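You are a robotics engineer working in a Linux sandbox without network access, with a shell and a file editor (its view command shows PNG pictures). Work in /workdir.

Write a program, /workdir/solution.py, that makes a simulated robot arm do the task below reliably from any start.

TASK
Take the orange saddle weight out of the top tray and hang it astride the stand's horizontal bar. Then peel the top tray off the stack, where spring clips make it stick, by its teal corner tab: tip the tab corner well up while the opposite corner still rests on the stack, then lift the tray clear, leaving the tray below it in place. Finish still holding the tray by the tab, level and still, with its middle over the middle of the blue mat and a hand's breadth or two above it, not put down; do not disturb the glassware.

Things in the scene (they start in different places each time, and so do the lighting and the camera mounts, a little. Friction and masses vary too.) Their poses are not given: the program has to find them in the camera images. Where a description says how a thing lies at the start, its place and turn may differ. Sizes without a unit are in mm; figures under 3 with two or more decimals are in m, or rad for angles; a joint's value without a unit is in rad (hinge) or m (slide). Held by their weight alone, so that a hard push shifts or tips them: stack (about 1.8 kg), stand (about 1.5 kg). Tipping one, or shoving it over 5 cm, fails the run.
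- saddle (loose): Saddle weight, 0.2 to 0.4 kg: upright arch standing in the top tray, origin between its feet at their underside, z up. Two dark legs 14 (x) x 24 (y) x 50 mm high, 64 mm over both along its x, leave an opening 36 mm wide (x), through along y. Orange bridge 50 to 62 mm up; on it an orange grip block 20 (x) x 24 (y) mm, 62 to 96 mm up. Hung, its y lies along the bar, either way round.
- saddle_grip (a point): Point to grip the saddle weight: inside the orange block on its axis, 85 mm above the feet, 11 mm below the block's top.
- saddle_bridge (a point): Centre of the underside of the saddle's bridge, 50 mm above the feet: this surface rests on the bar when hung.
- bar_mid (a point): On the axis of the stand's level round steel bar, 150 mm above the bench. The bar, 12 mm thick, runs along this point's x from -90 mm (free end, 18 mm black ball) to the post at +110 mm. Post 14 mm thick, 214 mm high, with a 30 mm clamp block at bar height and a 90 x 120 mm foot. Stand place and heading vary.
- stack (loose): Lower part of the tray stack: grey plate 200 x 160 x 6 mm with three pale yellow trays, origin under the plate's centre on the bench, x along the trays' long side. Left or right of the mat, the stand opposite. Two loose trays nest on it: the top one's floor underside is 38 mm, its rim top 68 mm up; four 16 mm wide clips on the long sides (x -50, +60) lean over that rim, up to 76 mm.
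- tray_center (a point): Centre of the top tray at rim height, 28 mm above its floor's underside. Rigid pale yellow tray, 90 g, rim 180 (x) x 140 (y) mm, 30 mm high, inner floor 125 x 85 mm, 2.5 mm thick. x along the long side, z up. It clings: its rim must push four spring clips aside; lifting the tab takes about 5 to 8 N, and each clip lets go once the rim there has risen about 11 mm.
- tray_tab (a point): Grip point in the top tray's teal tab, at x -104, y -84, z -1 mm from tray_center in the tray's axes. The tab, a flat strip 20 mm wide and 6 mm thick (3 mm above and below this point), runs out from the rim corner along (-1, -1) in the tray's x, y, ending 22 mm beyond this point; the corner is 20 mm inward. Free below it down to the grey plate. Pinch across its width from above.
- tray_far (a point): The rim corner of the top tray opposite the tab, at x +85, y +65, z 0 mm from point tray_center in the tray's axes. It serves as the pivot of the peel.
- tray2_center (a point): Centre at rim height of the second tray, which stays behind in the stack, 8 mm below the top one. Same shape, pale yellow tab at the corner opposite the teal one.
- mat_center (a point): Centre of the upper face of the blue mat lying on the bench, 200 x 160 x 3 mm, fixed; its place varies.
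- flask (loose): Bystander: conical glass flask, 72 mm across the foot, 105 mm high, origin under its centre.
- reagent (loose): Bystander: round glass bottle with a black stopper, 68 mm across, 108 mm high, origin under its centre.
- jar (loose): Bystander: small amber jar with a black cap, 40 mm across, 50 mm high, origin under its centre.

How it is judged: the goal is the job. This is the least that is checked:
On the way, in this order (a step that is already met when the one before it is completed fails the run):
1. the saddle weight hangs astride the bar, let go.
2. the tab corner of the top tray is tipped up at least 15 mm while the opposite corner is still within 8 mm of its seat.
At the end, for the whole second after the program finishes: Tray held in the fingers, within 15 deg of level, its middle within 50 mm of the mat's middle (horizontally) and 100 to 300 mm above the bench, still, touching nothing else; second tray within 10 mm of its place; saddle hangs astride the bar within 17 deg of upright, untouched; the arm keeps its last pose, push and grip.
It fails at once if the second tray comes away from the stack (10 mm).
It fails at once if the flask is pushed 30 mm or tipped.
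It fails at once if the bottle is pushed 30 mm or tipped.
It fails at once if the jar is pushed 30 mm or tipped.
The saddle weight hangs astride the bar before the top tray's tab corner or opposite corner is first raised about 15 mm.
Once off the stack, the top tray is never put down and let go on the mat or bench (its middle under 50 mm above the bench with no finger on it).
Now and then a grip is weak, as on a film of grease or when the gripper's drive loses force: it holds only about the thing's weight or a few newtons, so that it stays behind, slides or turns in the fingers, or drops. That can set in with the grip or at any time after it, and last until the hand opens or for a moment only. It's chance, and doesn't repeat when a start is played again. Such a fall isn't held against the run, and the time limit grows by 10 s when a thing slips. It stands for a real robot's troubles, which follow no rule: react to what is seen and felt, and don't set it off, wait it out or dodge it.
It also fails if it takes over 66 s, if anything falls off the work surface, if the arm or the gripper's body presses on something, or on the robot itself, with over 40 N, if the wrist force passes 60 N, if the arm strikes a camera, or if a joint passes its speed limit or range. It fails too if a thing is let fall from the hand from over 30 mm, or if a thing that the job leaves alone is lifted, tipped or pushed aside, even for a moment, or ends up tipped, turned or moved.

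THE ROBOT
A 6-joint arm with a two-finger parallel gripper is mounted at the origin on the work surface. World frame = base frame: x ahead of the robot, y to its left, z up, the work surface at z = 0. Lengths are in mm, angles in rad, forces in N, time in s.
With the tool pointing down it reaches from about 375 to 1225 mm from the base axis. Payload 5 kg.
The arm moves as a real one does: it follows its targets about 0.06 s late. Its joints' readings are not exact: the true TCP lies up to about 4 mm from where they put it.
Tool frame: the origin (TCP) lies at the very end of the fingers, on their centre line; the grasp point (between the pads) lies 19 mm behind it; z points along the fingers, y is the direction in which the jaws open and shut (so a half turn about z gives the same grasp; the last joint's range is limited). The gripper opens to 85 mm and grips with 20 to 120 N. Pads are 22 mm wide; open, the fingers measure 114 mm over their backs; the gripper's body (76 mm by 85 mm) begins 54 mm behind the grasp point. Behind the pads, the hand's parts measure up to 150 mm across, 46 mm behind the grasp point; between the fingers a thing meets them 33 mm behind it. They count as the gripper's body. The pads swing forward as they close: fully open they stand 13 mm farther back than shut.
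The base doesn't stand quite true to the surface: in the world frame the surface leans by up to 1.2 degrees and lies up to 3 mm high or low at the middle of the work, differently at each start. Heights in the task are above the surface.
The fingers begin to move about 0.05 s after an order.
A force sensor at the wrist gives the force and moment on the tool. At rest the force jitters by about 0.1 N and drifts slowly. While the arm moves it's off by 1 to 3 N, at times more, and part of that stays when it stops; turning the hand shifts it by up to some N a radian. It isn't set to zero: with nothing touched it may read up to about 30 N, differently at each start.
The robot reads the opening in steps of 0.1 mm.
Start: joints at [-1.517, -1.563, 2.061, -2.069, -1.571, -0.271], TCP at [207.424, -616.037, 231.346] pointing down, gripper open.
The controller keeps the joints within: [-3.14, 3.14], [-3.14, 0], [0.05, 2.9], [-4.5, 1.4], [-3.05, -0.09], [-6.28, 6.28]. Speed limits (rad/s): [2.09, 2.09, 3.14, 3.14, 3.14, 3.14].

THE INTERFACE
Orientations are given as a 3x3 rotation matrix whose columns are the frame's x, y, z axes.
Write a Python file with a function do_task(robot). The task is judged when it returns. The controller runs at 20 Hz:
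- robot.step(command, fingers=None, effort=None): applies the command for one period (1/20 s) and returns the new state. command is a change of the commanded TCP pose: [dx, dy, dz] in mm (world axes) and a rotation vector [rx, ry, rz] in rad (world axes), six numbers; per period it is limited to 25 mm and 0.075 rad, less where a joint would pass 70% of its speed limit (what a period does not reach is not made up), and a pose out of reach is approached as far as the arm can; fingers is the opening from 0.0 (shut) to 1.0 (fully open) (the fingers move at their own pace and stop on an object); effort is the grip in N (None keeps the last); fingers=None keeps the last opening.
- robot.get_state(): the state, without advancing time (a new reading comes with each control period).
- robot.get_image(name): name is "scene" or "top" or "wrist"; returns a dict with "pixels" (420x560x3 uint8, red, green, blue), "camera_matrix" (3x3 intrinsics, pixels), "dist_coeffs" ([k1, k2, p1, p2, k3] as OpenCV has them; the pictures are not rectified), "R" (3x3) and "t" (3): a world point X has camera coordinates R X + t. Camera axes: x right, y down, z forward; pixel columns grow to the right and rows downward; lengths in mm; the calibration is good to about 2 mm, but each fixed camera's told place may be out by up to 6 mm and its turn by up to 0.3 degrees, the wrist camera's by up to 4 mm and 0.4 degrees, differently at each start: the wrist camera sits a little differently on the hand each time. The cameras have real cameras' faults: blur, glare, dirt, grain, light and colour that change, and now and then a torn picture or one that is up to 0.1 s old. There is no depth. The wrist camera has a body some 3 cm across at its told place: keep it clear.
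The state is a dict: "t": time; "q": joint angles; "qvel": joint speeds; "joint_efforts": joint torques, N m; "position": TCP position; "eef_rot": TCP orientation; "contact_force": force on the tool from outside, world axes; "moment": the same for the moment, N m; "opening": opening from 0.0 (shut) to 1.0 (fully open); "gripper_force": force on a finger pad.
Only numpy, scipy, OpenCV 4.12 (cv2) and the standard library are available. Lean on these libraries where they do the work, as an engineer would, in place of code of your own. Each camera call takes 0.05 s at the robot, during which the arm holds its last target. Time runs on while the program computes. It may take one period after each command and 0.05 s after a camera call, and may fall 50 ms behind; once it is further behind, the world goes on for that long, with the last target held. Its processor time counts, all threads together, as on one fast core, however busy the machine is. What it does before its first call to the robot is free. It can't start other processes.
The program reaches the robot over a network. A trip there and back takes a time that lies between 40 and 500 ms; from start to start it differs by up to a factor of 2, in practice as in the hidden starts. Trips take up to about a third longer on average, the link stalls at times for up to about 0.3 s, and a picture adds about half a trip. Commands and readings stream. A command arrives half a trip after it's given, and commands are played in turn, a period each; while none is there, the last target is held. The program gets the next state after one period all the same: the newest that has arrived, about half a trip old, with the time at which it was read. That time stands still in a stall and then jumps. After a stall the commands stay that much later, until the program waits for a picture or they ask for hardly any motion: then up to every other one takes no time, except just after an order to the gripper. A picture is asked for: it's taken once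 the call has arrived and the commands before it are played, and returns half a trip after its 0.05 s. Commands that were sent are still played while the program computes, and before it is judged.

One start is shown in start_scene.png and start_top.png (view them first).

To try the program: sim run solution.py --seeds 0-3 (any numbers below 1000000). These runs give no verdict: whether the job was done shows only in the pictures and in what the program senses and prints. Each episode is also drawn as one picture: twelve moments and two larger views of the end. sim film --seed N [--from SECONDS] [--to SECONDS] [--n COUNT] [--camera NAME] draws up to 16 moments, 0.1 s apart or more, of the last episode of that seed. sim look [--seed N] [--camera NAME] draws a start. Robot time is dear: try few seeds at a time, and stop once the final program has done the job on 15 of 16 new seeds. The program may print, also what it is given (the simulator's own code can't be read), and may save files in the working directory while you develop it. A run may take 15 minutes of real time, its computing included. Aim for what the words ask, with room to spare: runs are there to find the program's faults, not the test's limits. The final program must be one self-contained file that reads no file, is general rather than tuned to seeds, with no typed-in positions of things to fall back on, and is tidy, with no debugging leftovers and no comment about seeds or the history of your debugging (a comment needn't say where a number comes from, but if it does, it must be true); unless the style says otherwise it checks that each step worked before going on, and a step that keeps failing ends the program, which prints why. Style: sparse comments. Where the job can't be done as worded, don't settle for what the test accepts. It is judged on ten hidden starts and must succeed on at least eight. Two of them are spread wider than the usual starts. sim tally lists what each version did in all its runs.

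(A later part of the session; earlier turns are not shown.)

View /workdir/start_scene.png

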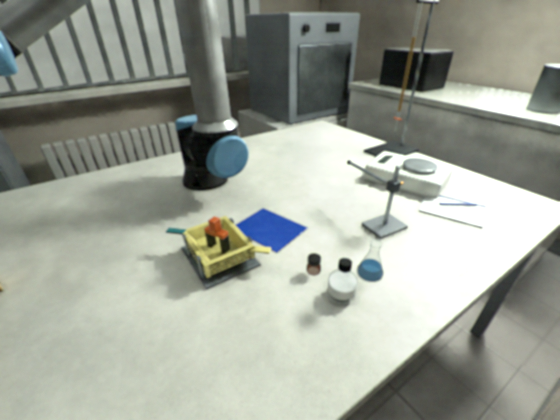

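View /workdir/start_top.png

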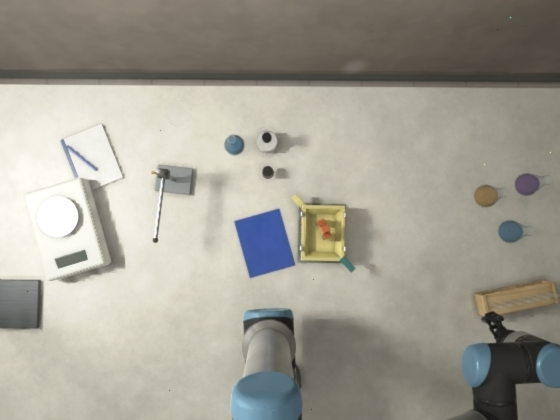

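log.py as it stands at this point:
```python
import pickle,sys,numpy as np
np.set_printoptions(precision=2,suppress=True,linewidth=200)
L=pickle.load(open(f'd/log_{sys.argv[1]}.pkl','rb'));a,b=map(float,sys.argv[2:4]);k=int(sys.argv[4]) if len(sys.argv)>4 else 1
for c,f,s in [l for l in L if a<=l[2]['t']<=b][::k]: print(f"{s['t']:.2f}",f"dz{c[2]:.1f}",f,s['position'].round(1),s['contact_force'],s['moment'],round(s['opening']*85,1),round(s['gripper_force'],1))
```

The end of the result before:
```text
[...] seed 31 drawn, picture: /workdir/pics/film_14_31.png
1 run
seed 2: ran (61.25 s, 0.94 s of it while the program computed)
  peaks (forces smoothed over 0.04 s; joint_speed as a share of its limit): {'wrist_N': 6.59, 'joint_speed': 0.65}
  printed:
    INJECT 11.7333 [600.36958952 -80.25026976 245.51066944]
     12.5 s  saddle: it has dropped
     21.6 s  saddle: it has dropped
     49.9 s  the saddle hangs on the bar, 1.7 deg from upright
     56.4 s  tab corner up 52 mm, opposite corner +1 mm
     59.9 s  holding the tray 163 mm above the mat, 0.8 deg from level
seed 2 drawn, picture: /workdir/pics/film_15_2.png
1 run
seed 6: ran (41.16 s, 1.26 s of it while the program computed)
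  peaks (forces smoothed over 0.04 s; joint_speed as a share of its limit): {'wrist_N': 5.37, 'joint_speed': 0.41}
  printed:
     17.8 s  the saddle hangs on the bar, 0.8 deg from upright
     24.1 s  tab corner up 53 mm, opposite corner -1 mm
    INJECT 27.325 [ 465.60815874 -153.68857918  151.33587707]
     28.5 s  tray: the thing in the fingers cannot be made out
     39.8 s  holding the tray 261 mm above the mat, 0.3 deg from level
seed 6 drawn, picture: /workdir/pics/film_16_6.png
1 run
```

```bash
cd /workdir; sim film --seed 2 --from 11.5 --to 46 --n 16; sim film --seed 6 --from 26.5 --to 41 --n 16; python3 log.py 31 9.8 13 1; python3 log.py 31 20.5 22.6 2; python3 log.py 31 26.5 32 2
```

```text
picture: /workdir/pics/part_0_2.png
picture: /workdir/pics/part_1_6.png
9.80 dz-0.8 None [ 540.4 -193.5  170.5] [-11.69  -5.47   1.  ] [-0.02  0.14  0.22] 50.0 0.0
9.85 dz-0.6 None [ 540.4 -193.1  169.3] [-11.3   -4.72   1.22] [-0.02  0.14  0.22] 50.0 0.0
9.90 dz-0.4 None [ 540.4 -192.7  168.1] [-11.14  -4.75   0.85] [-0.02  0.13  0.22] 50.0 0.0
9.95 dz-0.3 None [ 540.4 -192.2  166.9] [-11.85  -5.22   1.24] [-0.02  0.13  0.23] 50.0 0.0
10.00 dz-0.1 None [ 540.4 -191.9  165.8] [-11.14  -4.59   1.  ] [-0.02  0.13  0.23] 50.0 0.0
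10.05 dz0.0 None [ 540.4 -191.5  164.7] [-11.54  -4.24   1.56] [-0.01  0.12  0.22] 50.0 0.0
10.10 dz0.0 None [ 540.4 -191.2  163.9] [-12.11  -4.65   1.18] [-0.02  0.13  0.22] 50.0 0.0
10.15 dz0.0 None [ 540.4 -190.9  163.1] [-11.77  -4.76   1.76] [-0.01  0.13  0.22] 50.0 0.0
10.20 dz0.0 None [ 540.4 -190.8  162.6] [-12.1   -4.67   0.98] [-0.01  0.12  0.23] 50.0 0.0
10.25 dz0.0 None [ 540.4 -190.6  162.3] [-11.84  -4.36   1.09] [-0.    0.12  0.23] 50.0 0.0
10.56 dz-1.0 None [ 540.5 -190.6  162.1] [-11.71  -4.84   1.05] [-0.02  0.13  0.24] 50.0 0.0
10.61 dz-3.0 None [ 540.5 -190.6  162. ] [-11.7   -4.91   1.33] [-0.01  0.14  0.23] 50.0 0.0
10.66 dz-5.0 None [ 540.5 -190.6  161.5] [-11.82  -5.04   1.79] [-0.01  0.14  0.23] 50.0 0.0
10.71 dz-5.9 None [ 540.6 -190.7  159.6] [-11.56  -4.8    2.39] [-0.03  0.13  0.22] 50.0 0.0
10.76 dz-5.9 None [ 540.7 -190.6  155.8] [-11.26  -4.66   0.96] [-0.02  0.11  0.22] 50.0 0.0
10.81 dz-5.9 None [ 540.5 -190.5  150.9] [-11.4   -4.28   2.2 ] [-0.02  0.13  0.22] 50.0 0.0
10.86 dz-5.9 None [ 540.4 -190.3  145.1] [-11.49  -5.12   1.23] [-0.02  0.13  0.22] 50.0 0.0
10.91 dz-5.0 None [ 540.3 -190.1  139.1] [-11.41  -4.81   0.96] [-0.01  0.14  0.23] 50.0 0.0
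10.96 dz-3.0 None [ 540.2 -190.   133.1] [-11.25  -4.9    1.04] [-0.01  0.13  0.23] 50.0 0.0
11.01 dz-1.0 None [ 540.1 -189.8  127.5] [-12.07  -5.62   0.9 ] [-0.01  0.12  0.22] 50.0 0.0
11.06 dz-0.7 None [ 539.9 -189.7  123.3] [-11.57  -5.29   0.49] [-0.02  0.14  0.22] 50.0 0.0
11.11 dz-2.0 None [ 539.8 -189.5  120.8] [-11.86  -4.67   0.74] [-0.01  0.16  0.23] 50.0 0.0
11.16 dz-2.4 None [ 539.8 -189.5  119.9] [-12.1   -4.83   0.98] [-0.01  0.17  0.23] 50.0 0.0
11.21 dz-2.4 None [ 540.  -189.7  118.8] [-11.53  -5.25   1.87] [-0.03  0.15  0.21] 50.0 0.0
11.26 dz-2.0 None [ 540.2 -189.7  116.9] [-11.82  -5.17   1.72] [-0.03  0.14  0.23] 50.0 0.0
11.31 dz-0.7 None [ 540.2 -189.7  114.6] [-11.66  -5.09   1.23] [-0.02  0.15  0.22] 50.0 0.0
11.36 dz0.0 None [ 540.1 -189.7  112.3] [-11.46  -5.08   1.09] [-0.02  0.12  0.22] 50.0 0.0
11.41 dz0.0 None [ 540.1 -189.6  110.8] [-11.37  -5.03   0.83] [-0.    0.14  0.22] 50.0 0.0
11.46 dz0.0 0.0 [ 540.  -189.6  110.3] [-11.47  -4.99   0.88] [-0.02  0.15  0.22] 50.0 0.0
11.51 dz0.0 None [ 540.1 -189.6  110.3] [-11.34  -4.91   1.36] [-0.02  0.13  0.22] 50.0 0.0
11.56 dz0.0 None [ 540.1 -189.7  110.3] [-11.39  -4.94   1.21] [-0.03  0.13  0.22] 47.6 0.0
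11.61 dz0.0 None [ 540.1 -189.7  110.4] [-11.44  -5.02   1.09] [-0.01  0.14  0.22] 40.5 0.0
11.66 dz0.0 None [ 540.2 -189.7  110.4] [-11.53  -5.04   1.28] [-0.01  0.14  0.22] 33.1 0.0
11.71 dz0.0 None [ 540.2 -189.7  110.4] [-11.45  -4.91   1.21] [-0.01  0.14  0.24] 25.6 0.0
11.76 dz0.0 None [ 540.2 -189.8  110.5] [-14.61  -4.42  17.26] [0.41 0.52 0.26] 18.8 67.7
11.81 dz0.0 None [ 540.5 -189.9  110.8] [-12.04  -4.42   6.1 ] [0.28 0.15 0.24] 18.2 97.5
11.86 dz0.0 None [ 540.4 -189.9  110.8] [-12.09  -4.52   6.18] [0.26 0.11 0.24] 18.2 97.5
11.91 dz0.0 None [ 540.4 -189.9  110.8] [-12.19  -4.37   6.2 ] [0.26 0.1  0.25] 18.2 97.5
11.96 dz0.0 None [ 540.4 -189.9  110.7] [-12.06  -4.6    6.18] [0.24 0.1  0.24] 18.2 97.5
12.01 dz0.9 None [ 540.4 -189.9  110.8] [-12.02  -4.46   6.33] [0.25 0.1  0.24] 18.2 97.5
12.01 dz2.6 None [ 540.4 -189.9  110.8] [-12.02  -4.46   6.33] [0.25 0.1  0.24] 18.2 97.5
12.01 dz4.3 None [ 540.4 -189.9  110.8] [-12.02  -4.46   6.33] [0.25 0.1  0.24] 18.2 97.5
12.16 dz4.5 None [ 540.1 -189.6  111.1] [-11.47  -4.79  -2.  ] [0.01 0.14 0.22] 18.2 97.7
12.21 dz4.3 None [ 540.  -189.6  111.2] [-10.8   -4.87  -2.01] [ 0.   -0.08  0.22] 18.2 97.7
12.26 dz2.6 None [ 539.8 -189.4  112.4] [-11.6   -4.57  -3.58] [-0.02  0.23  0.22] 19.1 50.1
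12.31 dz0.9 None [ 539.6 -189.4  115.7] [-10.93  -4.97  -2.34] [-0.02  0.15  0.23] 19.4 27.5
12.36 dz0.0 None [ 539.7 -189.5  120.1] [-11.85  -5.17  -1.7 ] [0.01 0.05 0.22] 19.4 21.5
12.41 dz-0.1 None [ 539.8 -189.5  124.7] [-12.11  -4.76  -0.41] [-0.05  0.25  0.22] 19.4 18.4
12.46 dz-0.4 None [ 539.9 -189.7  128.2] [-12.19  -5.01   0.23] [-0.08  0.25  0.23] 19.4 15.8
12.51 dz-0.7 None [ 540.1 -189.7  130.1] [-11.72  -4.98   0.17] [-0.02  0.15  0.22] 19.3 15.3
12.56 dz-0.7 None [ 540.2 -189.7  130.6] [-11.69  -5.06  -0.29] [-0.05  0.23  0.22] 19.1 22.5
12.61 dz-0.7 None [ 540.2 -189.7  130.5] [-12.43  -5.18   3.76] [-0.08  0.41  0.22] 19.0 23.8
12.66 dz-0.7 None [ 540.3 -189.8  130.3] [-12.55  -5.28   3.89] [-0.11  0.42  0.22] 19.0 24.2
12.71 dz-0.7 None [ 540.3 -189.8  129.7] [-12.63  -5.17   3.75] [-0.13  0.35  0.23] 19.0 25.0
12.76 dz-0.7 None [ 540.3 -189.8  129. ] [-12.08  -5.21   4.15] [-0.11  0.29  0.23] 19.0 26.0
12.81 dz-0.7 None [ 540.3 -189.9  128.2] [-12.18  -5.37   4.07] [-0.1   0.26  0.22] 19.0 27.0
12.86 dz-0.7 None [ 540.3 -189.9  127.5] [-12.37  -5.08   4.12] [-0.06  0.22  0.23] 19.0 27.9
12.91 dz-0.7 None [ 540.3 -189.9  126.8] [-12.05  -5.32   4.32] [-0.06  0.2   0.23] 19.0 28.8
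12.96 dz-0.7 None [ 540.4 -189.9  126. ] [-12.08  -5.1    4.6 ] [-0.04  0.17  0.23] 19.0 29.7
20.52 dz-0.8 None [550.4 130.  192.6] [-12.57  -4.76  -1.99] [-0.02  0.13  0.18] 18.2 97.8
20.62 dz-0.8 None [550.5 130.  191.6] [-12.37  -4.87  -1.63] [-0.02  0.12  0.18] 18.2 97.8
20.72 dz-0.8 None [550.4 130.  189.9] [-12.4   -4.94  -1.81] [-0.02  0.12  0.18] 18.2 97.8
20.82 dz-0.8 None [550.4 130.  188.3] [-12.53  -5.1   -2.18] [-0.01  0.12  0.18] 18.2 97.8
20.92 dz-0.2 None [550.4 130.  186.7] [-12.51  -4.53  -2.12] [-0.02  0.11  0.17] 18.2 97.8
21.02 dz-0.2 None [550.3 130.  185.3] [-12.5   -4.79  -2.5 ] [-0.02  0.12  0.17] 18.2 97.8
21.12 dz-0.2 None [550.4 130.  184.8] [-12.41  -4.58  -2.18] [-0.02  0.12  0.18] 18.2 97.8
21.22 dz-0.2 None [550.4 130.  184.3] [-12.32  -4.65  -2.26] [-0.02  0.12  0.18] 18.2 97.8
21.32 dz-0.2 None [550.4 130.  183.8] [-12.44  -4.92  -2.24] [-0.02  0.13  0.18] 18.2 97.8
21.42 dz-0.2 None [550.4 130.  183.3] [-12.47  -4.72  -2.11] [-0.02  0.12  0.17] 18.2 97.8
21.52 dz-0.2 None [550.4 130.  182.8] [-12.49  -4.89  -1.95] [-0.03  0.12  0.17] 18.2 97.8
21.62 dz-0.2 None [550.4 130.  182.3] [-12.54  -4.96  -1.92] [-0.03  0.11  0.17] 18.2 97.8
21.72 dz-0.2 None [550.4 130.  181.8] [-12.65  -4.77  -2.  ] [-0.01  0.12  0.17] 18.2 97.8
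21.82 dz-0.2 None [550.4 130.  181.3] [-12.56  -4.88  -2.1 ] [-0.03  0.12  0.18] 18.2 97.8
21.92 dz-0.2 None [550.4 130.  180.8] [-12.71  -5.12  -2.21] [-0.02  0.12  0.18] 18.2 97.8
21.96 dz-0.2 None [550.4 130.  180.6] [-12.58  -5.12  -2.17] [-0.02  0.12  0.18] 18.2 97.8
22.12 dz-0.2 None [550.4 130.  179.9] [-12.78  -4.59  -2.  ] [-0.03  0.12  0.18] 18.2 97.8
22.22 dz-0.2 None [550.4 130.  179.6] [-12.52  -4.71  -1.8 ] [-0.02  0.12  0.18] 18.2 97.8
22.32 dz-0.2 None [550.4 130.  179.2] [-12.96  -4.86  -0.17] [-0.01  0.25  0.17] 18.2 97.8
22.42 dz0.0 None [550.6 130.  179. ] [-14.5   -4.8    5.82] [0.01 0.69 0.17] 18.2 98.6
22.52 dz0.3 None [550.8 130.  179. ] [-14.9   -4.7    6.54] [0.01 0.76 0.17] 18.2 98.7
26.61 dz-1.0 None [ 444.3 -269.1  110. ] [-13.38  -5.48   1.3 ] [-0.08  0.17 -0.02] 50.0 0.0
26.71 dz-5.0 None [ 444.3 -269.2  109.6] [-13.69  -5.49   1.8 ] [-0.07  0.19 -0.02] 50.0 0.0
26.81 dz-6.0 None [ 444.5 -269.3  104.3] [-13.52  -6.05   2.21] [-0.09  0.18 -0.02] 50.0 0.0
26.91 dz-6.0 None [ 444.3 -269.    93. ] [-13.58  -5.46   1.54] [-0.08  0.17 -0.02] 50.0 0.0
27.01 dz-6.0 None [ 444.1 -268.7   80.8] [-12.85  -5.8    1.02] [-0.09  0.18 -0.02] 50.0 0.0
27.11 dz-3.0 None [ 444.1 -268.5   68.8] [-13.51  -5.12   1.28] [-0.1   0.16 -0.03] 50.0 0.0
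27.21 dz-0.7 None [ 443.8 -268.2   58.9] [-13.11  -6.57   0.48] [-0.09  0.17 -0.02] 50.0 0.0
27.31 dz-2.4 None [ 443.8 -268.1   55.6] [-13.45  -5.79   0.81] [-0.1   0.2  -0.01] 50.0 0.0
27.41 dz-2.0 None [ 444.1 -268.3   52.6] [-13.53  -6.05   0.91] [-0.09  0.16 -0.01] 50.0 0.0
27.51 dz0.0 None [ 444.1 -268.2   48. ] [-13.24  -5.43   0.6 ] [-0.09  0.17 -0.02] 50.0 0.0
27.61 dz0.0 0.0 [ 444.  -268.1   46. ] [-13.42  -5.75   0.79] [-0.09  0.18 -0.02] 50.0 0.0
27.71 dz0.0 None [ 444.1 -268.2   46. ] [-13.37  -5.67   1.12] [-0.09  0.18 -0.02] 47.6 0.0
27.81 dz0.0 None [ 444.1 -268.2   46.1] [-13.25  -5.83   1.07] [-0.08  0.18 -0.02] 33.1 0.0
27.91 dz0.0 None [ 444.1 -268.2   46.1] [-14.85  -5.23   5.82] [0.15 0.52 0.01] 18.6 52.9
28.01 dz0.0 None [ 444.3 -268.4   46.3] [-14.35  -4.95   6.23] [0.2  0.38 0.03] 16.7 117.2
28.11 dz0.0 None [ 444.3 -268.4   46.3] [-14.25  -4.92   6.03] [0.19 0.37 0.02] 16.7 117.2
28.21 dz0.8 None [ 444.3 -268.4   46.3] [-14.32  -4.89   6.03] [0.2  0.36 0.02] 16.7 117.2
28.31 dz1.7 None [ 444.1 -268.3   46.8] [-13.45  -5.92   0.75] [-0.07  0.16 -0.02] 16.7 117.3
28.41 dz1.7 None [ 443.8 -268.3   49.2] [-13.07  -4.56  -0.59] [0.3  0.11 0.03] 16.7 117.4
28.51 dz1.7 None [ 443.6 -268.3   52.4] [-12.88  -4.34  -2.52] [ 0.34 -0.05  0.09] 16.7 117.3
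28.61 dz1.7 None [ 443.4 -268.4   55.8] [-12.78  -3.66  -1.14] [ 0.5  -0.1   0.17] 16.7 117.5
28.71 dz1.7 None [ 443.4 -268.5   59.3] [-12.3   -4.06  -0.35] [ 0.39 -0.22  0.15] 16.7 117.6
28.81 dz1.7 None [ 443.3 -268.8   62.8] [-13.32  -6.52  -0.62] [-0.26 -0.09  0.16] 16.7 117.6
28.91 dz1.7 None [ 443.3 -268.9   66.2] [-13.6   -6.58   0.48] [-0.27  0.06  0.14] 16.7 117.7
29.01 dz1.7 None [ 443.3 -269.    69.7] [-13.66  -7.62   0.39] [-0.35  0.07  0.11] 16.7 117.7
29.11 dz1.7 None [ 443.4 -269.1   73.2] [-13.    -8.05   0.36] [-0.57 -0.04 -0.07] 16.7 117.7
29.21 dz1.7 None [ 443.5 -269.    76.6] [-13.39  -8.12   0.32] [-0.51 -0.08 -0.08] 16.7 117.7
29.31 dz1.7 None [ 443.5 -268.8   79.9] [-13.22  -5.9    0.73] [ 0.05 -0.13 -0.09] 16.7 117.7
29.41 dz1.7 None [ 443.6 -268.6   83.2] [-12.78  -6.12   0.64] [ 0.01 -0.15 -0.11] 16.7 117.7
29.51 dz1.7 None [ 443.8 -268.5   86.7] [-13.39  -6.61   1.02] [-0.06 -0.13 -0.1 ] 16.7 117.7
29.61 dz1.7 None [ 444.  -268.3   90. ] [-12.97  -6.79   0.7 ] [-0.11 -0.14 -0.13] 16.7 117.7
29.71 dz1.7 None [ 444.2 -268.1   93.4] [-13.43  -6.83   0.84] [-0.15 -0.16 -0.14] 16.7 117.7
29.81 dz0.8 None [ 444.5 -267.9   96.8] [-14.01  -7.15   0.71] [-0.23 -0.12 -0.15] 16.7 117.7
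29.91 dz0.0 None [ 444.8 -267.7   99.6] [-13.69  -7.46   0.94] [-0.28 -0.1  -0.16] 16.7 117.7
30.01 dz0.0 None [ 444.9 -267.6  100.5] [-13.59  -7.53   1.04] [-0.3  -0.15 -0.18] 16.7 117.7
30.27 dz0.3 None [ 444.8 -267.6  100.4] [-13.26  -7.41   0.94] [-0.26 -0.24 -0.18] 16.7 117.7
30.37 dz1.7 None [ 444.8 -267.6  100.6] [-13.08  -7.19   0.6 ] [-0.2  -0.33 -0.19] 16.7 117.7
30.47 dz1.7 None [ 444.7 -267.5  102.4] [-12.7   -7.29   0.18] [-0.13 -0.35 -0.19] 16.7 117.7
30.57 dz1.7 None [ 444.8 -267.5  105.7] [-13.4   -6.93   0.16] [-0.19 -0.18 -0.18] 16.7 117.7
30.67 dz1.7 None [ 444.7 -267.5  109.1] [-13.1   -6.49  -0.47] [-0.22 -0.12 -0.19] 16.7 117.7
30.77 dz1.7 None [ 444.8 -267.5  112.5] [-12.96  -6.2    0.06] [-0.03 -0.16 -0.13] 16.7 117.7
30.87 dz0.3 None [ 444.7 -267.4  115.8] [-13.36  -5.7    0.  ] [ 0.24 -0.15 -0.04] 16.7 117.7
30.93 dz2.7 None [ 444.8 -267.4  117.6] [-13.37  -5.61   1.  ] [ 0.23 -0.16 -0.02] 16.7 117.7
31.07 dz5.4 None [ 444.8 -267.4  119.2] [-13.04  -5.58   0.66] [ 0.22 -0.16 -0.03] 16.7 117.7
31.17 dz4.5 None [ 444.6 -267.3  119.9] [-12.85  -5.48  -1.3 ] [ 0.27 -0.17 -0.04] 16.7 117.7
31.27 dz0.9 None [ 444.5 -267.2  127.2] [-13.03  -5.5   -0.72] [ 0.24 -0.17 -0.02] 16.7 117.7
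31.37 dz0.0 None [ 444.7 -267.4  137.9] [-13.18  -5.68   0.57] [ 0.22 -0.17 -0.02] 16.7 117.7
31.47 dz0.0 None [ 445.  -267.6  144.7] [-12.66  -5.73   0.97] [ 0.21 -0.17 -0.02] 16.7 117.7
31.73 dz2.0 None [ 444.7 -267.4  145.3] [-12.86  -5.45   0.22] [ 0.24 -0.17 -0.02] 16.7 117.7
31.83 dz4.7 None [ 444.6 -267.3  146.6] [-13.07  -5.36  -0.44] [ 0.25 -0.2  -0.02] 16.7 117.7
31.93 dz7.4 None [ 444.4 -267.2  152.9] [-12.6   -5.3   -0.24] [ 0.22 -0.19 -0.02] 16.7 117.7
```

View /workdir/pics/part_0_2.png

View /workdir/pics/part_1_6.png

```bash
cd /workdir; python3 log.py 2f 12 50 8 | cut -c1-140; python3 log.py 31 12.9 14.6 2; python3 log.py 6f 27 29.5 2
```

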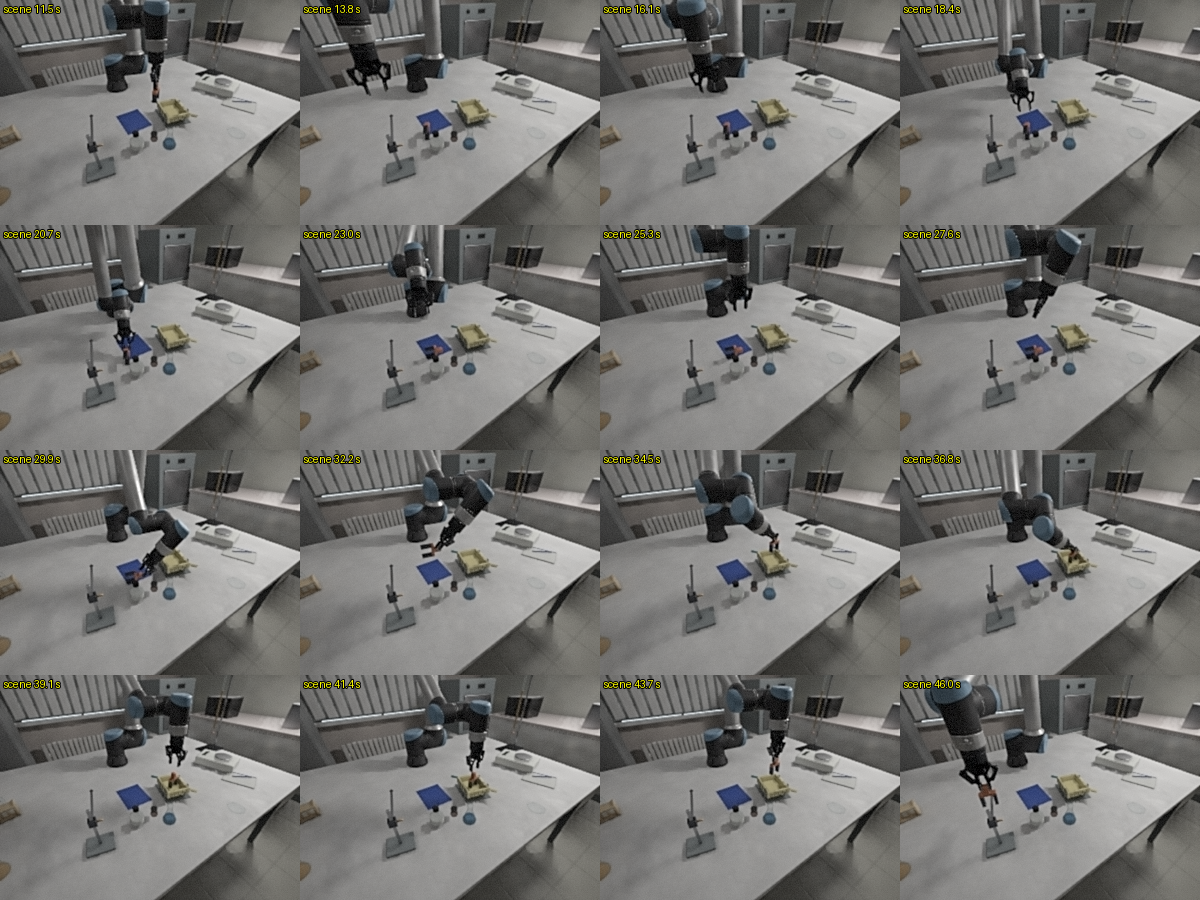

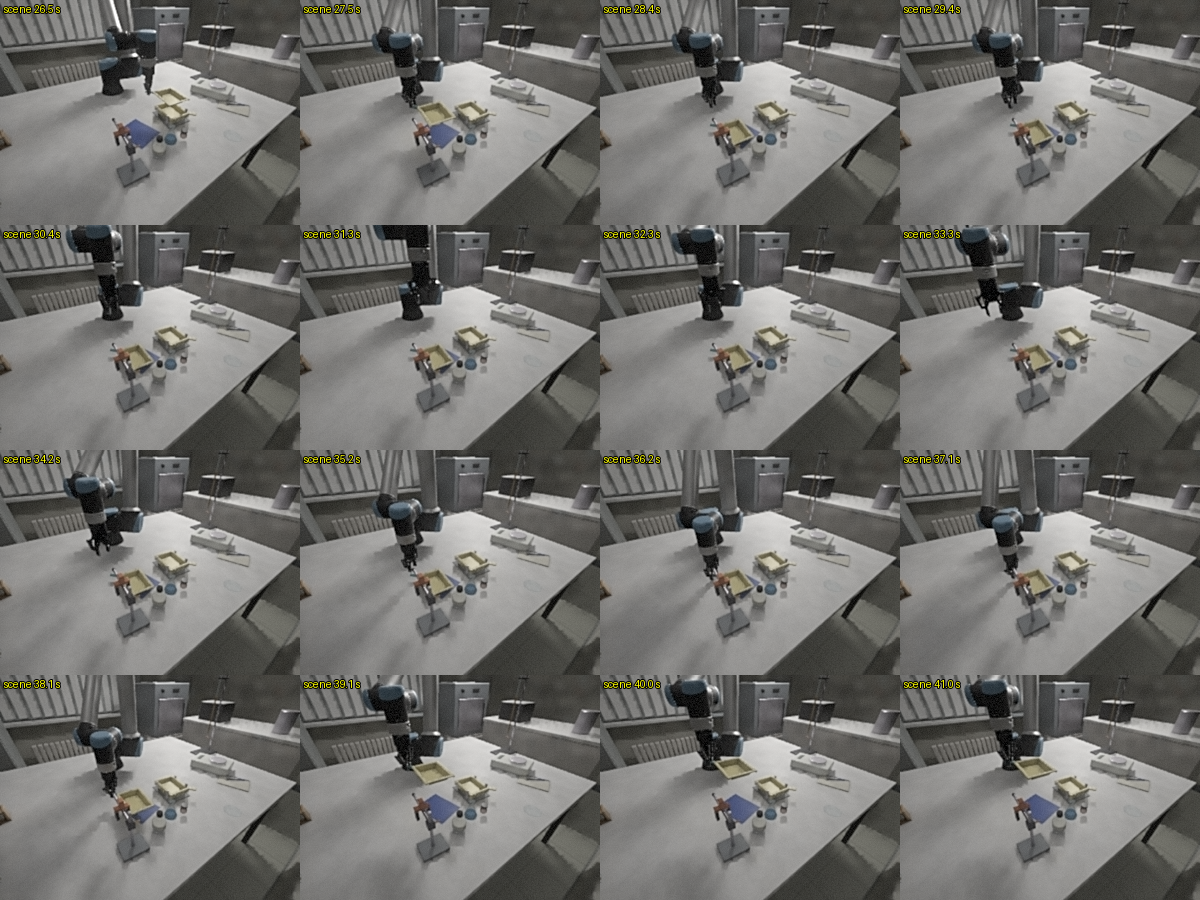

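```text
12.03 dz0.0 None [ 608.8 -194.4  245.8] [ -0.86  -2.67 -15.04] [ 0.26  0.02 -0.01] 26.0 0.0
12.43 dz0.0 None [ 618.  -324.2  245.7] [ -0.29  -4.26 -14.88] [ 0.04 -0.08 -0.01] 0.1 0.0
12.83 dz0.0 None [ 618.8 -336.2  245.8] [ -0.46  -2.92 -14.81] [ 0.25 -0.08  0.  ] 29.4 0.0
13.23 dz3.0 None [ 618.7 -336.2  249. ] [ -0.1   -2.96 -15.03] [ 0.25 -0.12  0.  ] 50.0 0.0
13.63 dz3.0 None [ 585.  -336.5  300.4] [ -1.13  -3.61 -13.4 ] [0.25 0.05 0.01] 50.0 0.0
14.15 dz-1.1 None [ 578.8 -335.9  308.8] [ -0.03  -3.6  -14.86] [ 0.17 -0.05  0.  ] 50.0 0.0
14.55 dz-5.0 None [ 552.2 -249.4  286.2] [ -1.52  -3.01 -15.96] [ 0.25 -0.03  0.  ] 50.0 0.0
14.95 dz-1.1 None [ 511.6 -118.5  252. ] [ -1.87  -2.29 -15.2 ] [ 0.46  0.04 -0.01] 50.0 0.0
15.47 dz0.0 None [ 508.  -106.7  248.9] [ -0.71  -2.32 -14.74] [ 0.35 -0.01 -0.01] 50.0 0.0
15.87 dz0.0 None [ 510.6 -184.3  248.9] [ -0.63  -4.06 -14.45] [ 0.04 -0.04 -0.01] 50.0 0.0
16.52 dz0.0 0.5647058823529412 [ 511.2 -206.6  248.9] [ -0.52  -2.83 -14.9 ] [ 0.26 -0.03  0.  ] 50.0 0.0
16.79 dz0.0 None [ 511.6 -203.3  248.9] [ -0.3   -3.6  -15.02] [ 0.24 -0.02  0.  ] 48.0 0.0
17.32 dz0.0 None [ 513.6 -172.2  248.9] [ -0.39  -2.47 -14.41] [0.37 0.58 0.02] 48.0 0.0
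17.73 dz-1.5 None [ 515.1 -144.4  248.5] [ -1.18  -3.06 -15.31] [0.66 1.05 0.09] 48.0 0.0
18.12 dz-19.5 None [ 516.  -142.3  211.1] [ -0.35  -3.06 -12.65] [0.53 0.89 0.03] 48.0 0.0
18.52 dz0.0 None [ 515.2 -141.9   86.6] [ -0.43  -2.28 -17.35] [0.65 1.15 0.05] 48.0 0.0
18.97 dz-4.7 None [ 517.  -142.5   79. ] [ -1.32  -2.66 -13.45] [0.57 0.98 0.04] 48.0 0.0
19.44 dz-0.6 None [ 537.6 -150.    49.1] [ -0.22  -2.93 -15.46] [0.63 1.03 0.07] 48.0 0.0
19.84 dz-0.8 None [ 544.1 -152.2   40. ] [ -0.8   -3.45 -14.47] [0.63 1.06 0.06] 48.0 0.0
20.24 dz0.0 None [ 547.5 -153.5   35.6] [ -0.79  -3.22 -14.79] [0.63 1.05 0.05] 45.6 0.0
20.64 dz0.6 None [ 547.6 -153.6   35.9] [ -1.84  -3.56 -11.74] [ 0.33  0.78 -0.11] 20.6 118.6
21.04 dz1.8 None [ 547.4 -153.4   49.3] [ -0.5   -2.59 -15.73] [0.69 1.31 0.04] 21.4 78.2
21.44 dz17.4 None [ 547.3 -153.5   75.8] [ -1.39  -5.17 -14.81] [ 0.43  1.1  -0.11] 15.6 0.0
21.84 dz0.0 None [ 547.9 -153.6  169.3] [ -0.29  -3.54 -13.64] [0.58 0.97 0.05] 2.4 0.0
22.24 dz1.3 None [ 547.5 -153.5  168.2] [ -0.42  -3.37 -14.73] [0.63 1.06 0.06] 50.0 0.0
22.64 dz6.7 None [ 547.4 -153.4  206.1] [ -0.33  -3.82 -14.49] [0.65 1.13 0.05] 50.0 0.0
23.04 dz2.7 None [ 546.4 -153.4  250.1] [ -1.05  -2.88 -15.49] [0.65 1.07 0.07] 50.0 0.0
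23.44 dz3.6 None [ 531.5 -153.8  273. ] [ -0.38  -3.26 -14.19] [0.39 0.68 0.03] 50.0 0.0
23.84 dz1.2 None [ 512.8 -153.7  301.4] [ -0.11  -3.54 -14.22] [0.25 0.11 0.01] 50.0 0.0
24.39 dz-0.7 None [ 507.5 -153.5  308.9] [ -0.38  -3.   -15.04] [ 0.26 -0.03 -0.01] 50.0 0.0
24.79 dz-6.4 None [523.9 -93.1 274.5] [ -0.11  -2.41 -16.41] [ 0.37 -0.04 -0.01] 50.0 0.0
25.19 dz0.0 None [535.5 -48.2 248.8] [ -0.49  -2.88 -15.06] [ 0.26 -0.03 -0.  ] 50.0 0.0
25.71 dz0.0 None [535.7 -84.3 248.9] [ -0.88  -1.53 -14.1 ] [ 0.48 -0.05  0.  ] 50.0 0.0
26.11 dz0.0 None [ 535.9 -149.7  248.9] [ -0.61  -3.11 -15.02] [ 0.24 -0.03 -0.  ] 50.0 0.0
26.75 dz0.0 None [ 537.2 -147.3  248.8] [ -0.94  -3.75 -14.8 ] [ 0.21  0.01 -0.01] 48.0 0.0
27.14 dz0.0 None [ 550.8 -126.   248.9] [ -0.94  -2.58 -15.83] [ 0.46 -0.26 -0.03] 48.0 0.0
27.55 dz0.0 None [ 567.2 -100.   248.9] [ -1.43  -3.17 -15.29] [ 0.76 -0.38 -0.03] 48.0 0.0
27.95 dz0.0 None [583.3 -74.6 248.9] [ -1.11  -2.01 -15.49] [ 1.09 -0.37 -0.05] 48.0 0.0
28.35 dz-7.5 None [590.4 -63.4 246.9] [ -1.44  -2.98 -12.93] [ 1.05 -0.26 -0.05] 48.0 0.0
28.75 dz-13.4 None [590.8 -63.5 165. ] [ -0.89  -2.25 -15.35] [ 1.18 -0.32 -0.04] 48.0 0.0
29.15 dz0.0 None [589.8 -63.5  81.2] [ -1.45  -2.77 -15.56] [ 1.23 -0.33 -0.06] 48.0 0.0
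29.69 dz-4.7 None [585.5 -74.3  65.3] [ -1.74  -2.17 -15.17] [ 1.21 -0.29 -0.05] 48.0 0.0
30.09 dz-0.8 None [578.9 -88.7  43.2] [ -1.54  -2.81 -15.27] [ 1.23 -0.3  -0.04] 48.0 0.0
30.48 dz-0.2 None [576.9 -93.1  37.4] [ -1.76  -2.9  -15.  ] [ 1.23 -0.28 -0.05] 48.0 0.0
30.89 dz0.0 None [576.9 -93.9  36.7] [-1.9  -0.58 -6.84] [ 0.28  0.4  -0.3 ] 20.4 118.1
31.29 dz3.5 None [576.3 -93.7  41.8] [ -1.59  -3.01 -18.96] [ 1.95 -0.56 -0.06] 20.3 116.8
31.69 dz7.5 None [576.3 -93.7  63.4] [ -1.97  -2.81 -20.58] [ 2.13 -0.6  -0.08] 20.3 116.9
32.09 dz13.5 None [576.7 -93.8 175.1] [ -1.39  -3.4  -16.32] [ 1.66 -0.51  0.  ] 20.3 116.8
32.48 dz0.0 None [576.5 -91.8 228.8] [ -1.45  -3.02 -18.9 ] [ 1.85 -0.57 -0.04] 20.3 116.8
32.89 dz0.0 None [576.6 -49.8 228.5] [ -2.72  -2.73 -18.88] [ 1.23 -0.41 -0.05] 20.3 116.9
33.29 dz0.0 None [576.9  13.6 228.7] [ -1.41  -2.77 -18.67] [ 0.1  -0.28 -0.05] 20.3 116.9
33.69 dz0.0 None [577.2  76.9 228.7] [ -2.55  -3.42 -17.89] [-1.08 -0.25 -0.06] 20.3 116.9
34.09 dz0.0 None [577.4 134.7 228.5] [ -1.45  -2.71 -17.4 ] [-1.98 -0.33 -0.09] 20.3 117.0
34.47 dz-12.5 None [578.  143.7 209.8] [ -1.81  -3.54 -16.  ] [-1.88 -0.25 -0.06] 20.3 117.1
34.89 dz0.0 None [577.1 144.  131.2] [ -1.95  -3.52 -19.12] [-2.32 -0.39 -0.09] 20.3 117.1
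35.29 dz0.0 None [577.6 143.8 128.8] [ -1.76  -3.56 -17.69] [-2.12 -0.37 -0.1 ] 20.3 117.1
35.69 dz0.0 None [577.6 143.8 126.8] [ -1.7   -3.53 -17.63] [-2.08 -0.31 -0.06] 20.3 117.1
36.09 dz0.0 None [577.6 143.8 125.2] [ -1.89  -3.25 -17.46] [-2.09 -0.31 -0.07] 20.3 117.1
36.49 dz0.0 0.5882352941176471 [577.8 143.8 123.9] [ -2.31  -4.52 -12.83] [-1.21  0.09  0.06] 20.3 117.6
36.89 dz2.4 None [577.7 143.8 124.1] [ -1.88  -3.29 -14.89] [-1.45 -0.18 -0.09] 50.0 0.0
37.28 dz0.1 None [587.2 109.6 154.4] [ -0.96  -4.89 -13.68] [-1.45 -0.15 -0.06] 50.0 0.0
37.69 dz1.7 None [585.7 113.8 161.6] [ -2.5   -4.77 -14.97] [-1.34 -0.12 -0.06] 50.0 0.0
38.09 dz1.6 None [580.9 131.9 175.8] [ -2.13  -3.39 -14.47] [-0.53  0.1  -0.05] 50.0 0.0
38.49 dz0.0 None [577.8 143.3 184.4] [ -2.14  -2.71 -15.16] [ 0.09  0.24 -0.05] 50.0 0.0
39.03 dz-0.3 None [578.  143.1 184.2] [ -1.89  -3.23 -14.94] [ 0.01  0.22 -0.04] 50.0 0.0
39.43 dz-0.6 None [578.4 143.4 180.3] [ -0.96  -1.91 -14.95] [ 0.07  0.22 -0.06] 50.0 0.0
39.83 dz-0.6 None [579.  143.8 175.2] [ -0.98  -2.7  -14.87] [ 0.16  0.2  -0.05] 50.0 0.0
40.23 dz-0.6 None [579.6 144.2 170.2] [ -0.88  -2.66 -14.78] [ 0.22  0.12 -0.03] 50.0 0.0
40.63 dz-0.2 None [580.1 144.5 165.9] [ -0.54  -2.92 -15.11] [ 0.24  0.04 -0.01] 50.0 0.0
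41.20 dz-1.0 None [580.2 144.6 164.9] [ -0.72  -2.76 -14.98] [ 0.24  0.02 -0.02] 50.0 0.0
41.60 dz-3.0 None [580.4 144.3 132. ] [ -0.54  -2.86 -15.1 ] [ 0.24  0.03 -0.01] 50.0 0.0
42.00 dz0.0 None [580.5 144.4 113.8] [ -0.92  -2.74 -15.3 ] [ 0.23  0.03 -0.01] 50.0 0.0
42.40 dz0.0 None [580.9 144.3 113.3] [ -1.25  -3.07 -11.16] [0.33 0.27 0.  ] 18.2 97.6
42.80 dz4.3 None [580.1 144.2 120.5] [ -0.79  -2.45 -18.72] [ 0.24  0.04 -0.02] 18.2 97.7
43.32 dz4.0 None [580.1 144.1 133. ] [ -0.82  -2.87 -18.92] [ 0.23  0.05 -0.01] 18.2 97.7
43.72 dz9.3 None [580.5 144.1 212. ] [ -0.59  -1.93 -14.75] [ 0.24 -0.04 -0.02] 18.2 97.8
44.12 dz0.0 None [580.2 144.  244.8] [ -0.62  -2.15 -17.65] [ 0.41  0.07 -0.02] 18.2 97.8
44.52 dz0.0 None [587.7  52.9 245.3] [ -1.93  -2.3  -17.61] [ 0.31  0.02 -0.01] 18.2 97.7
44.92 dz0.0 None [ 601.1 -114.6  245.3] [ -1.46  -3.34 -17.76] [ 0.27 -0.02 -0.  ] 18.2 97.7
45.32 dz0.0 None [ 614.3 -280.2  245.3] [ -1.3   -4.26 -19.  ] [-0.15 -0.09  0.01] 18.2 97.7
45.88 dz-6.2 None [ 618.9 -336.7  243.6] [ -0.7   -3.31 -16.24] [ 0.26 -0.1   0.01] 18.2 97.8
46.28 dz-1.2 None [ 619.9 -336.9  190.8] [ -0.98  -3.17 -20.3 ] [ 0.28 -0.05  0.01] 18.2 97.8
46.80 dz0.0 None [ 620.  -337.5  186.1] [ -0.46  -2.97 -18.04] [ 0.25 -0.09  0.01] 18.2 97.8
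47.20 dz-0.8 None [ 620.  -337.4  181.2] [ -0.54  -2.94 -18.2 ] [ 0.26 -0.08  0.01] 18.2 97.8
47.60 dz-0.2 None [ 620.  -337.4  177.6] [ -0.48  -3.19 -17.92] [ 0.25 -0.08  0.01] 18.2 97.8
48.00 dz-0.2 None [ 620.  -337.4  175.6] [ -0.38  -3.12 -18.13] [ 0.25 -0.09  0.01] 18.2 97.8
48.40 dz-0.2 None [ 620.  -337.4  173.6] [ -0.12  -2.93 -17.91] [ 0.27 -0.08  0.01] 18.2 97.8
48.80 dz0.0 0.5882352941176471 [ 620.2 -337.6  172.8] [ -0.77  -2.72 -14.42] [0.4  0.08 0.02] 18.2 98.3
49.20 dz7.3 None [ 620.  -337.4  174.8] [ -0.72  -2.79 -16.39] [ 0.26 -0.07  0.01] 50.0 0.0
49.60 dz0.0 None [ 620.5 -337.9  236.9] [  0.18  -3.05 -13.1 ] [ 0.24 -0.09  0.01] 50.0 0.0
12.91 dz-0.7 None [ 540.3 -189.9  126.8] [-12.05  -5.32   4.32] [-0.06  0.2   0.23] 19.0 28.8
13.01 dz-0.7 None [ 540.4 -189.9  125.3] [-11.81  -5.26   4.85] [-0.02  0.15  0.23] 19.0 30.5
13.11 dz0.0 None [ 540.4 -189.8  123.8] [-11.68  -5.24   4.24] [0.03 0.05 0.23] 19.2 24.8
13.21 dz0.0 None [ 540.5 -189.9  122.5] [-15.    -4.77  18.33] [0.14 1.   0.23] 18.8 44.6
13.31 dz0.0 None [ 540.2 -189.8  121.9] [-11.8   -4.76   0.66] [0.   0.16 0.21] 29.5 0.0
13.41 dz0.0 None [ 540.2 -189.7  121.8] [-11.51  -4.88   1.22] [-0.02  0.15  0.22] 44.4 0.0
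13.51 dz1.2 None [ 540.2 -189.7  121.8] [-11.53  -5.02   1.06] [-0.02  0.14  0.23] 50.0 0.0
13.61 dz6.1 None [ 540.2 -189.7  121.8] [-11.53  -5.19   1.31] [-0.02  0.15  0.22] 50.0 0.0
13.71 dz9.8 None [ 540.  -189.6  122.4] [-11.32  -5.21  -0.23] [-0.03  0.1   0.22] 50.0 0.0
13.81 dz6.1 None [ 539.7 -189.5  129.6] [-10.97  -5.35  -1.14] [-0.03  0.12  0.22] 50.0 0.0
13.91 dz1.2 None [ 539.6 -189.5  146. ] [-11.6   -4.99   0.93] [-0.02  0.16  0.22] 50.0 0.0
14.01 dz0.0 None [ 539.8 -189.7  162.8] [-12.14  -4.35   3.1 ] [-0.02  0.15  0.22] 50.0 0.0
14.11 dz0.0 None [ 539.8 -189.8  170.4] [-11.46  -5.12   1.83] [-0.02  0.14  0.22] 50.0 0.0
14.37 dz0.0 0.5882352941176471 [ 539.5 -189.6  170.5] [-11.4   -4.78   1.31] [-0.02  0.14  0.22] 50.0 0.0
14.47 dz-2.8 None [ 539.5 -189.6  170.4] [-11.47  -4.84   1.55] [-0.01  0.15  0.23] 50.0 0.0
14.57 dz-0.9 None [ 539.7 -189.5  168.2] [-11.51  -5.35   1.83] [-0.03  0.12  0.22] 50.0 0.0
27.02 dz0.0 None [462.6 -77.9 151.3] [-7.9  12.65  0.03] [ 0.25  0.4  -0.28] 16.8 117.7
27.12 dz0.0 None [ 464.  -111.3  151.3] [-7.07 12.35  0.47] [ 0.1   0.37 -0.28] 16.8 117.7
27.22 dz0.0 None [ 464.9 -135.   151.4] [-8.74  9.94  0.49] [ 0.01  0.38 -0.28] 16.8 117.7
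27.32 dz0.0 None [ 465.6 -153.7  151.3] [-8.85 10.68  1.64] [ 0.05  0.37 -0.29] 16.8 117.7
27.43 dz0.0 None [ 465.9 -162.   151.4] [-8.46 11.22  0.11] [ 0.04  0.39 -0.28] 17.5 86.8
27.52 dz0.0 None [ 466.  -163.4  151.3] [-8.25 12.11  1.44] [ 0.27  0.27 -0.27] 25.9 0.0
27.92 dz0.0 None [ 466.  -163.1  151.4] [-8.24 12.21  1.48] [ 0.3   0.28 -0.27] 26.0 0.0
28.31 dz0.0 None [ 466.  -163.1  151.4] [-8.13 12.37  1.49] [ 0.29  0.28 -0.28] 26.0 0.0
28.68 dz0.0 None [ 466.  -163.1  151.4] [-8.31 12.22  1.56] [ 0.3   0.29 -0.27] 0.0 0.0
28.78 dz0.0 None [ 466.  -163.1  151.3] [-8.24 12.23  1.67] [ 0.3   0.29 -0.28] 0.0 0.0
29.00 dz0.0 0.5882352941176471 [ 466.  -163.1  151.4] [-8.45 12.4   1.38] [ 0.29  0.29 -0.28] 0.0 0.0
29.10 dz0.0 None [ 466.  -163.1  151.4] [-8.19 12.25  1.29] [ 0.29  0.29 -0.27] 7.1 0.0
29.20 dz0.0 None [ 466.  -163.1  151.4] [-8.4  12.25  1.5 ] [ 0.3   0.29 -0.27] 21.9 0.0
29.30 dz0.0 None [ 466.  -163.1  151.3] [-8.45 12.34  1.54] [ 0.29  0.29 -0.28] 36.9 0.0
29.39 dz0.0 None [ 466.  -163.1  151.4] [-8.26 12.38  1.53] [ 0.3   0.28 -0.27] 49.4 0.0
29.49 dz4.3 None [ 465.9 -163.1  151.5] [-8.41 12.1   0.75] [ 0.29  0.28 -0.27] 50.0 0.0
```

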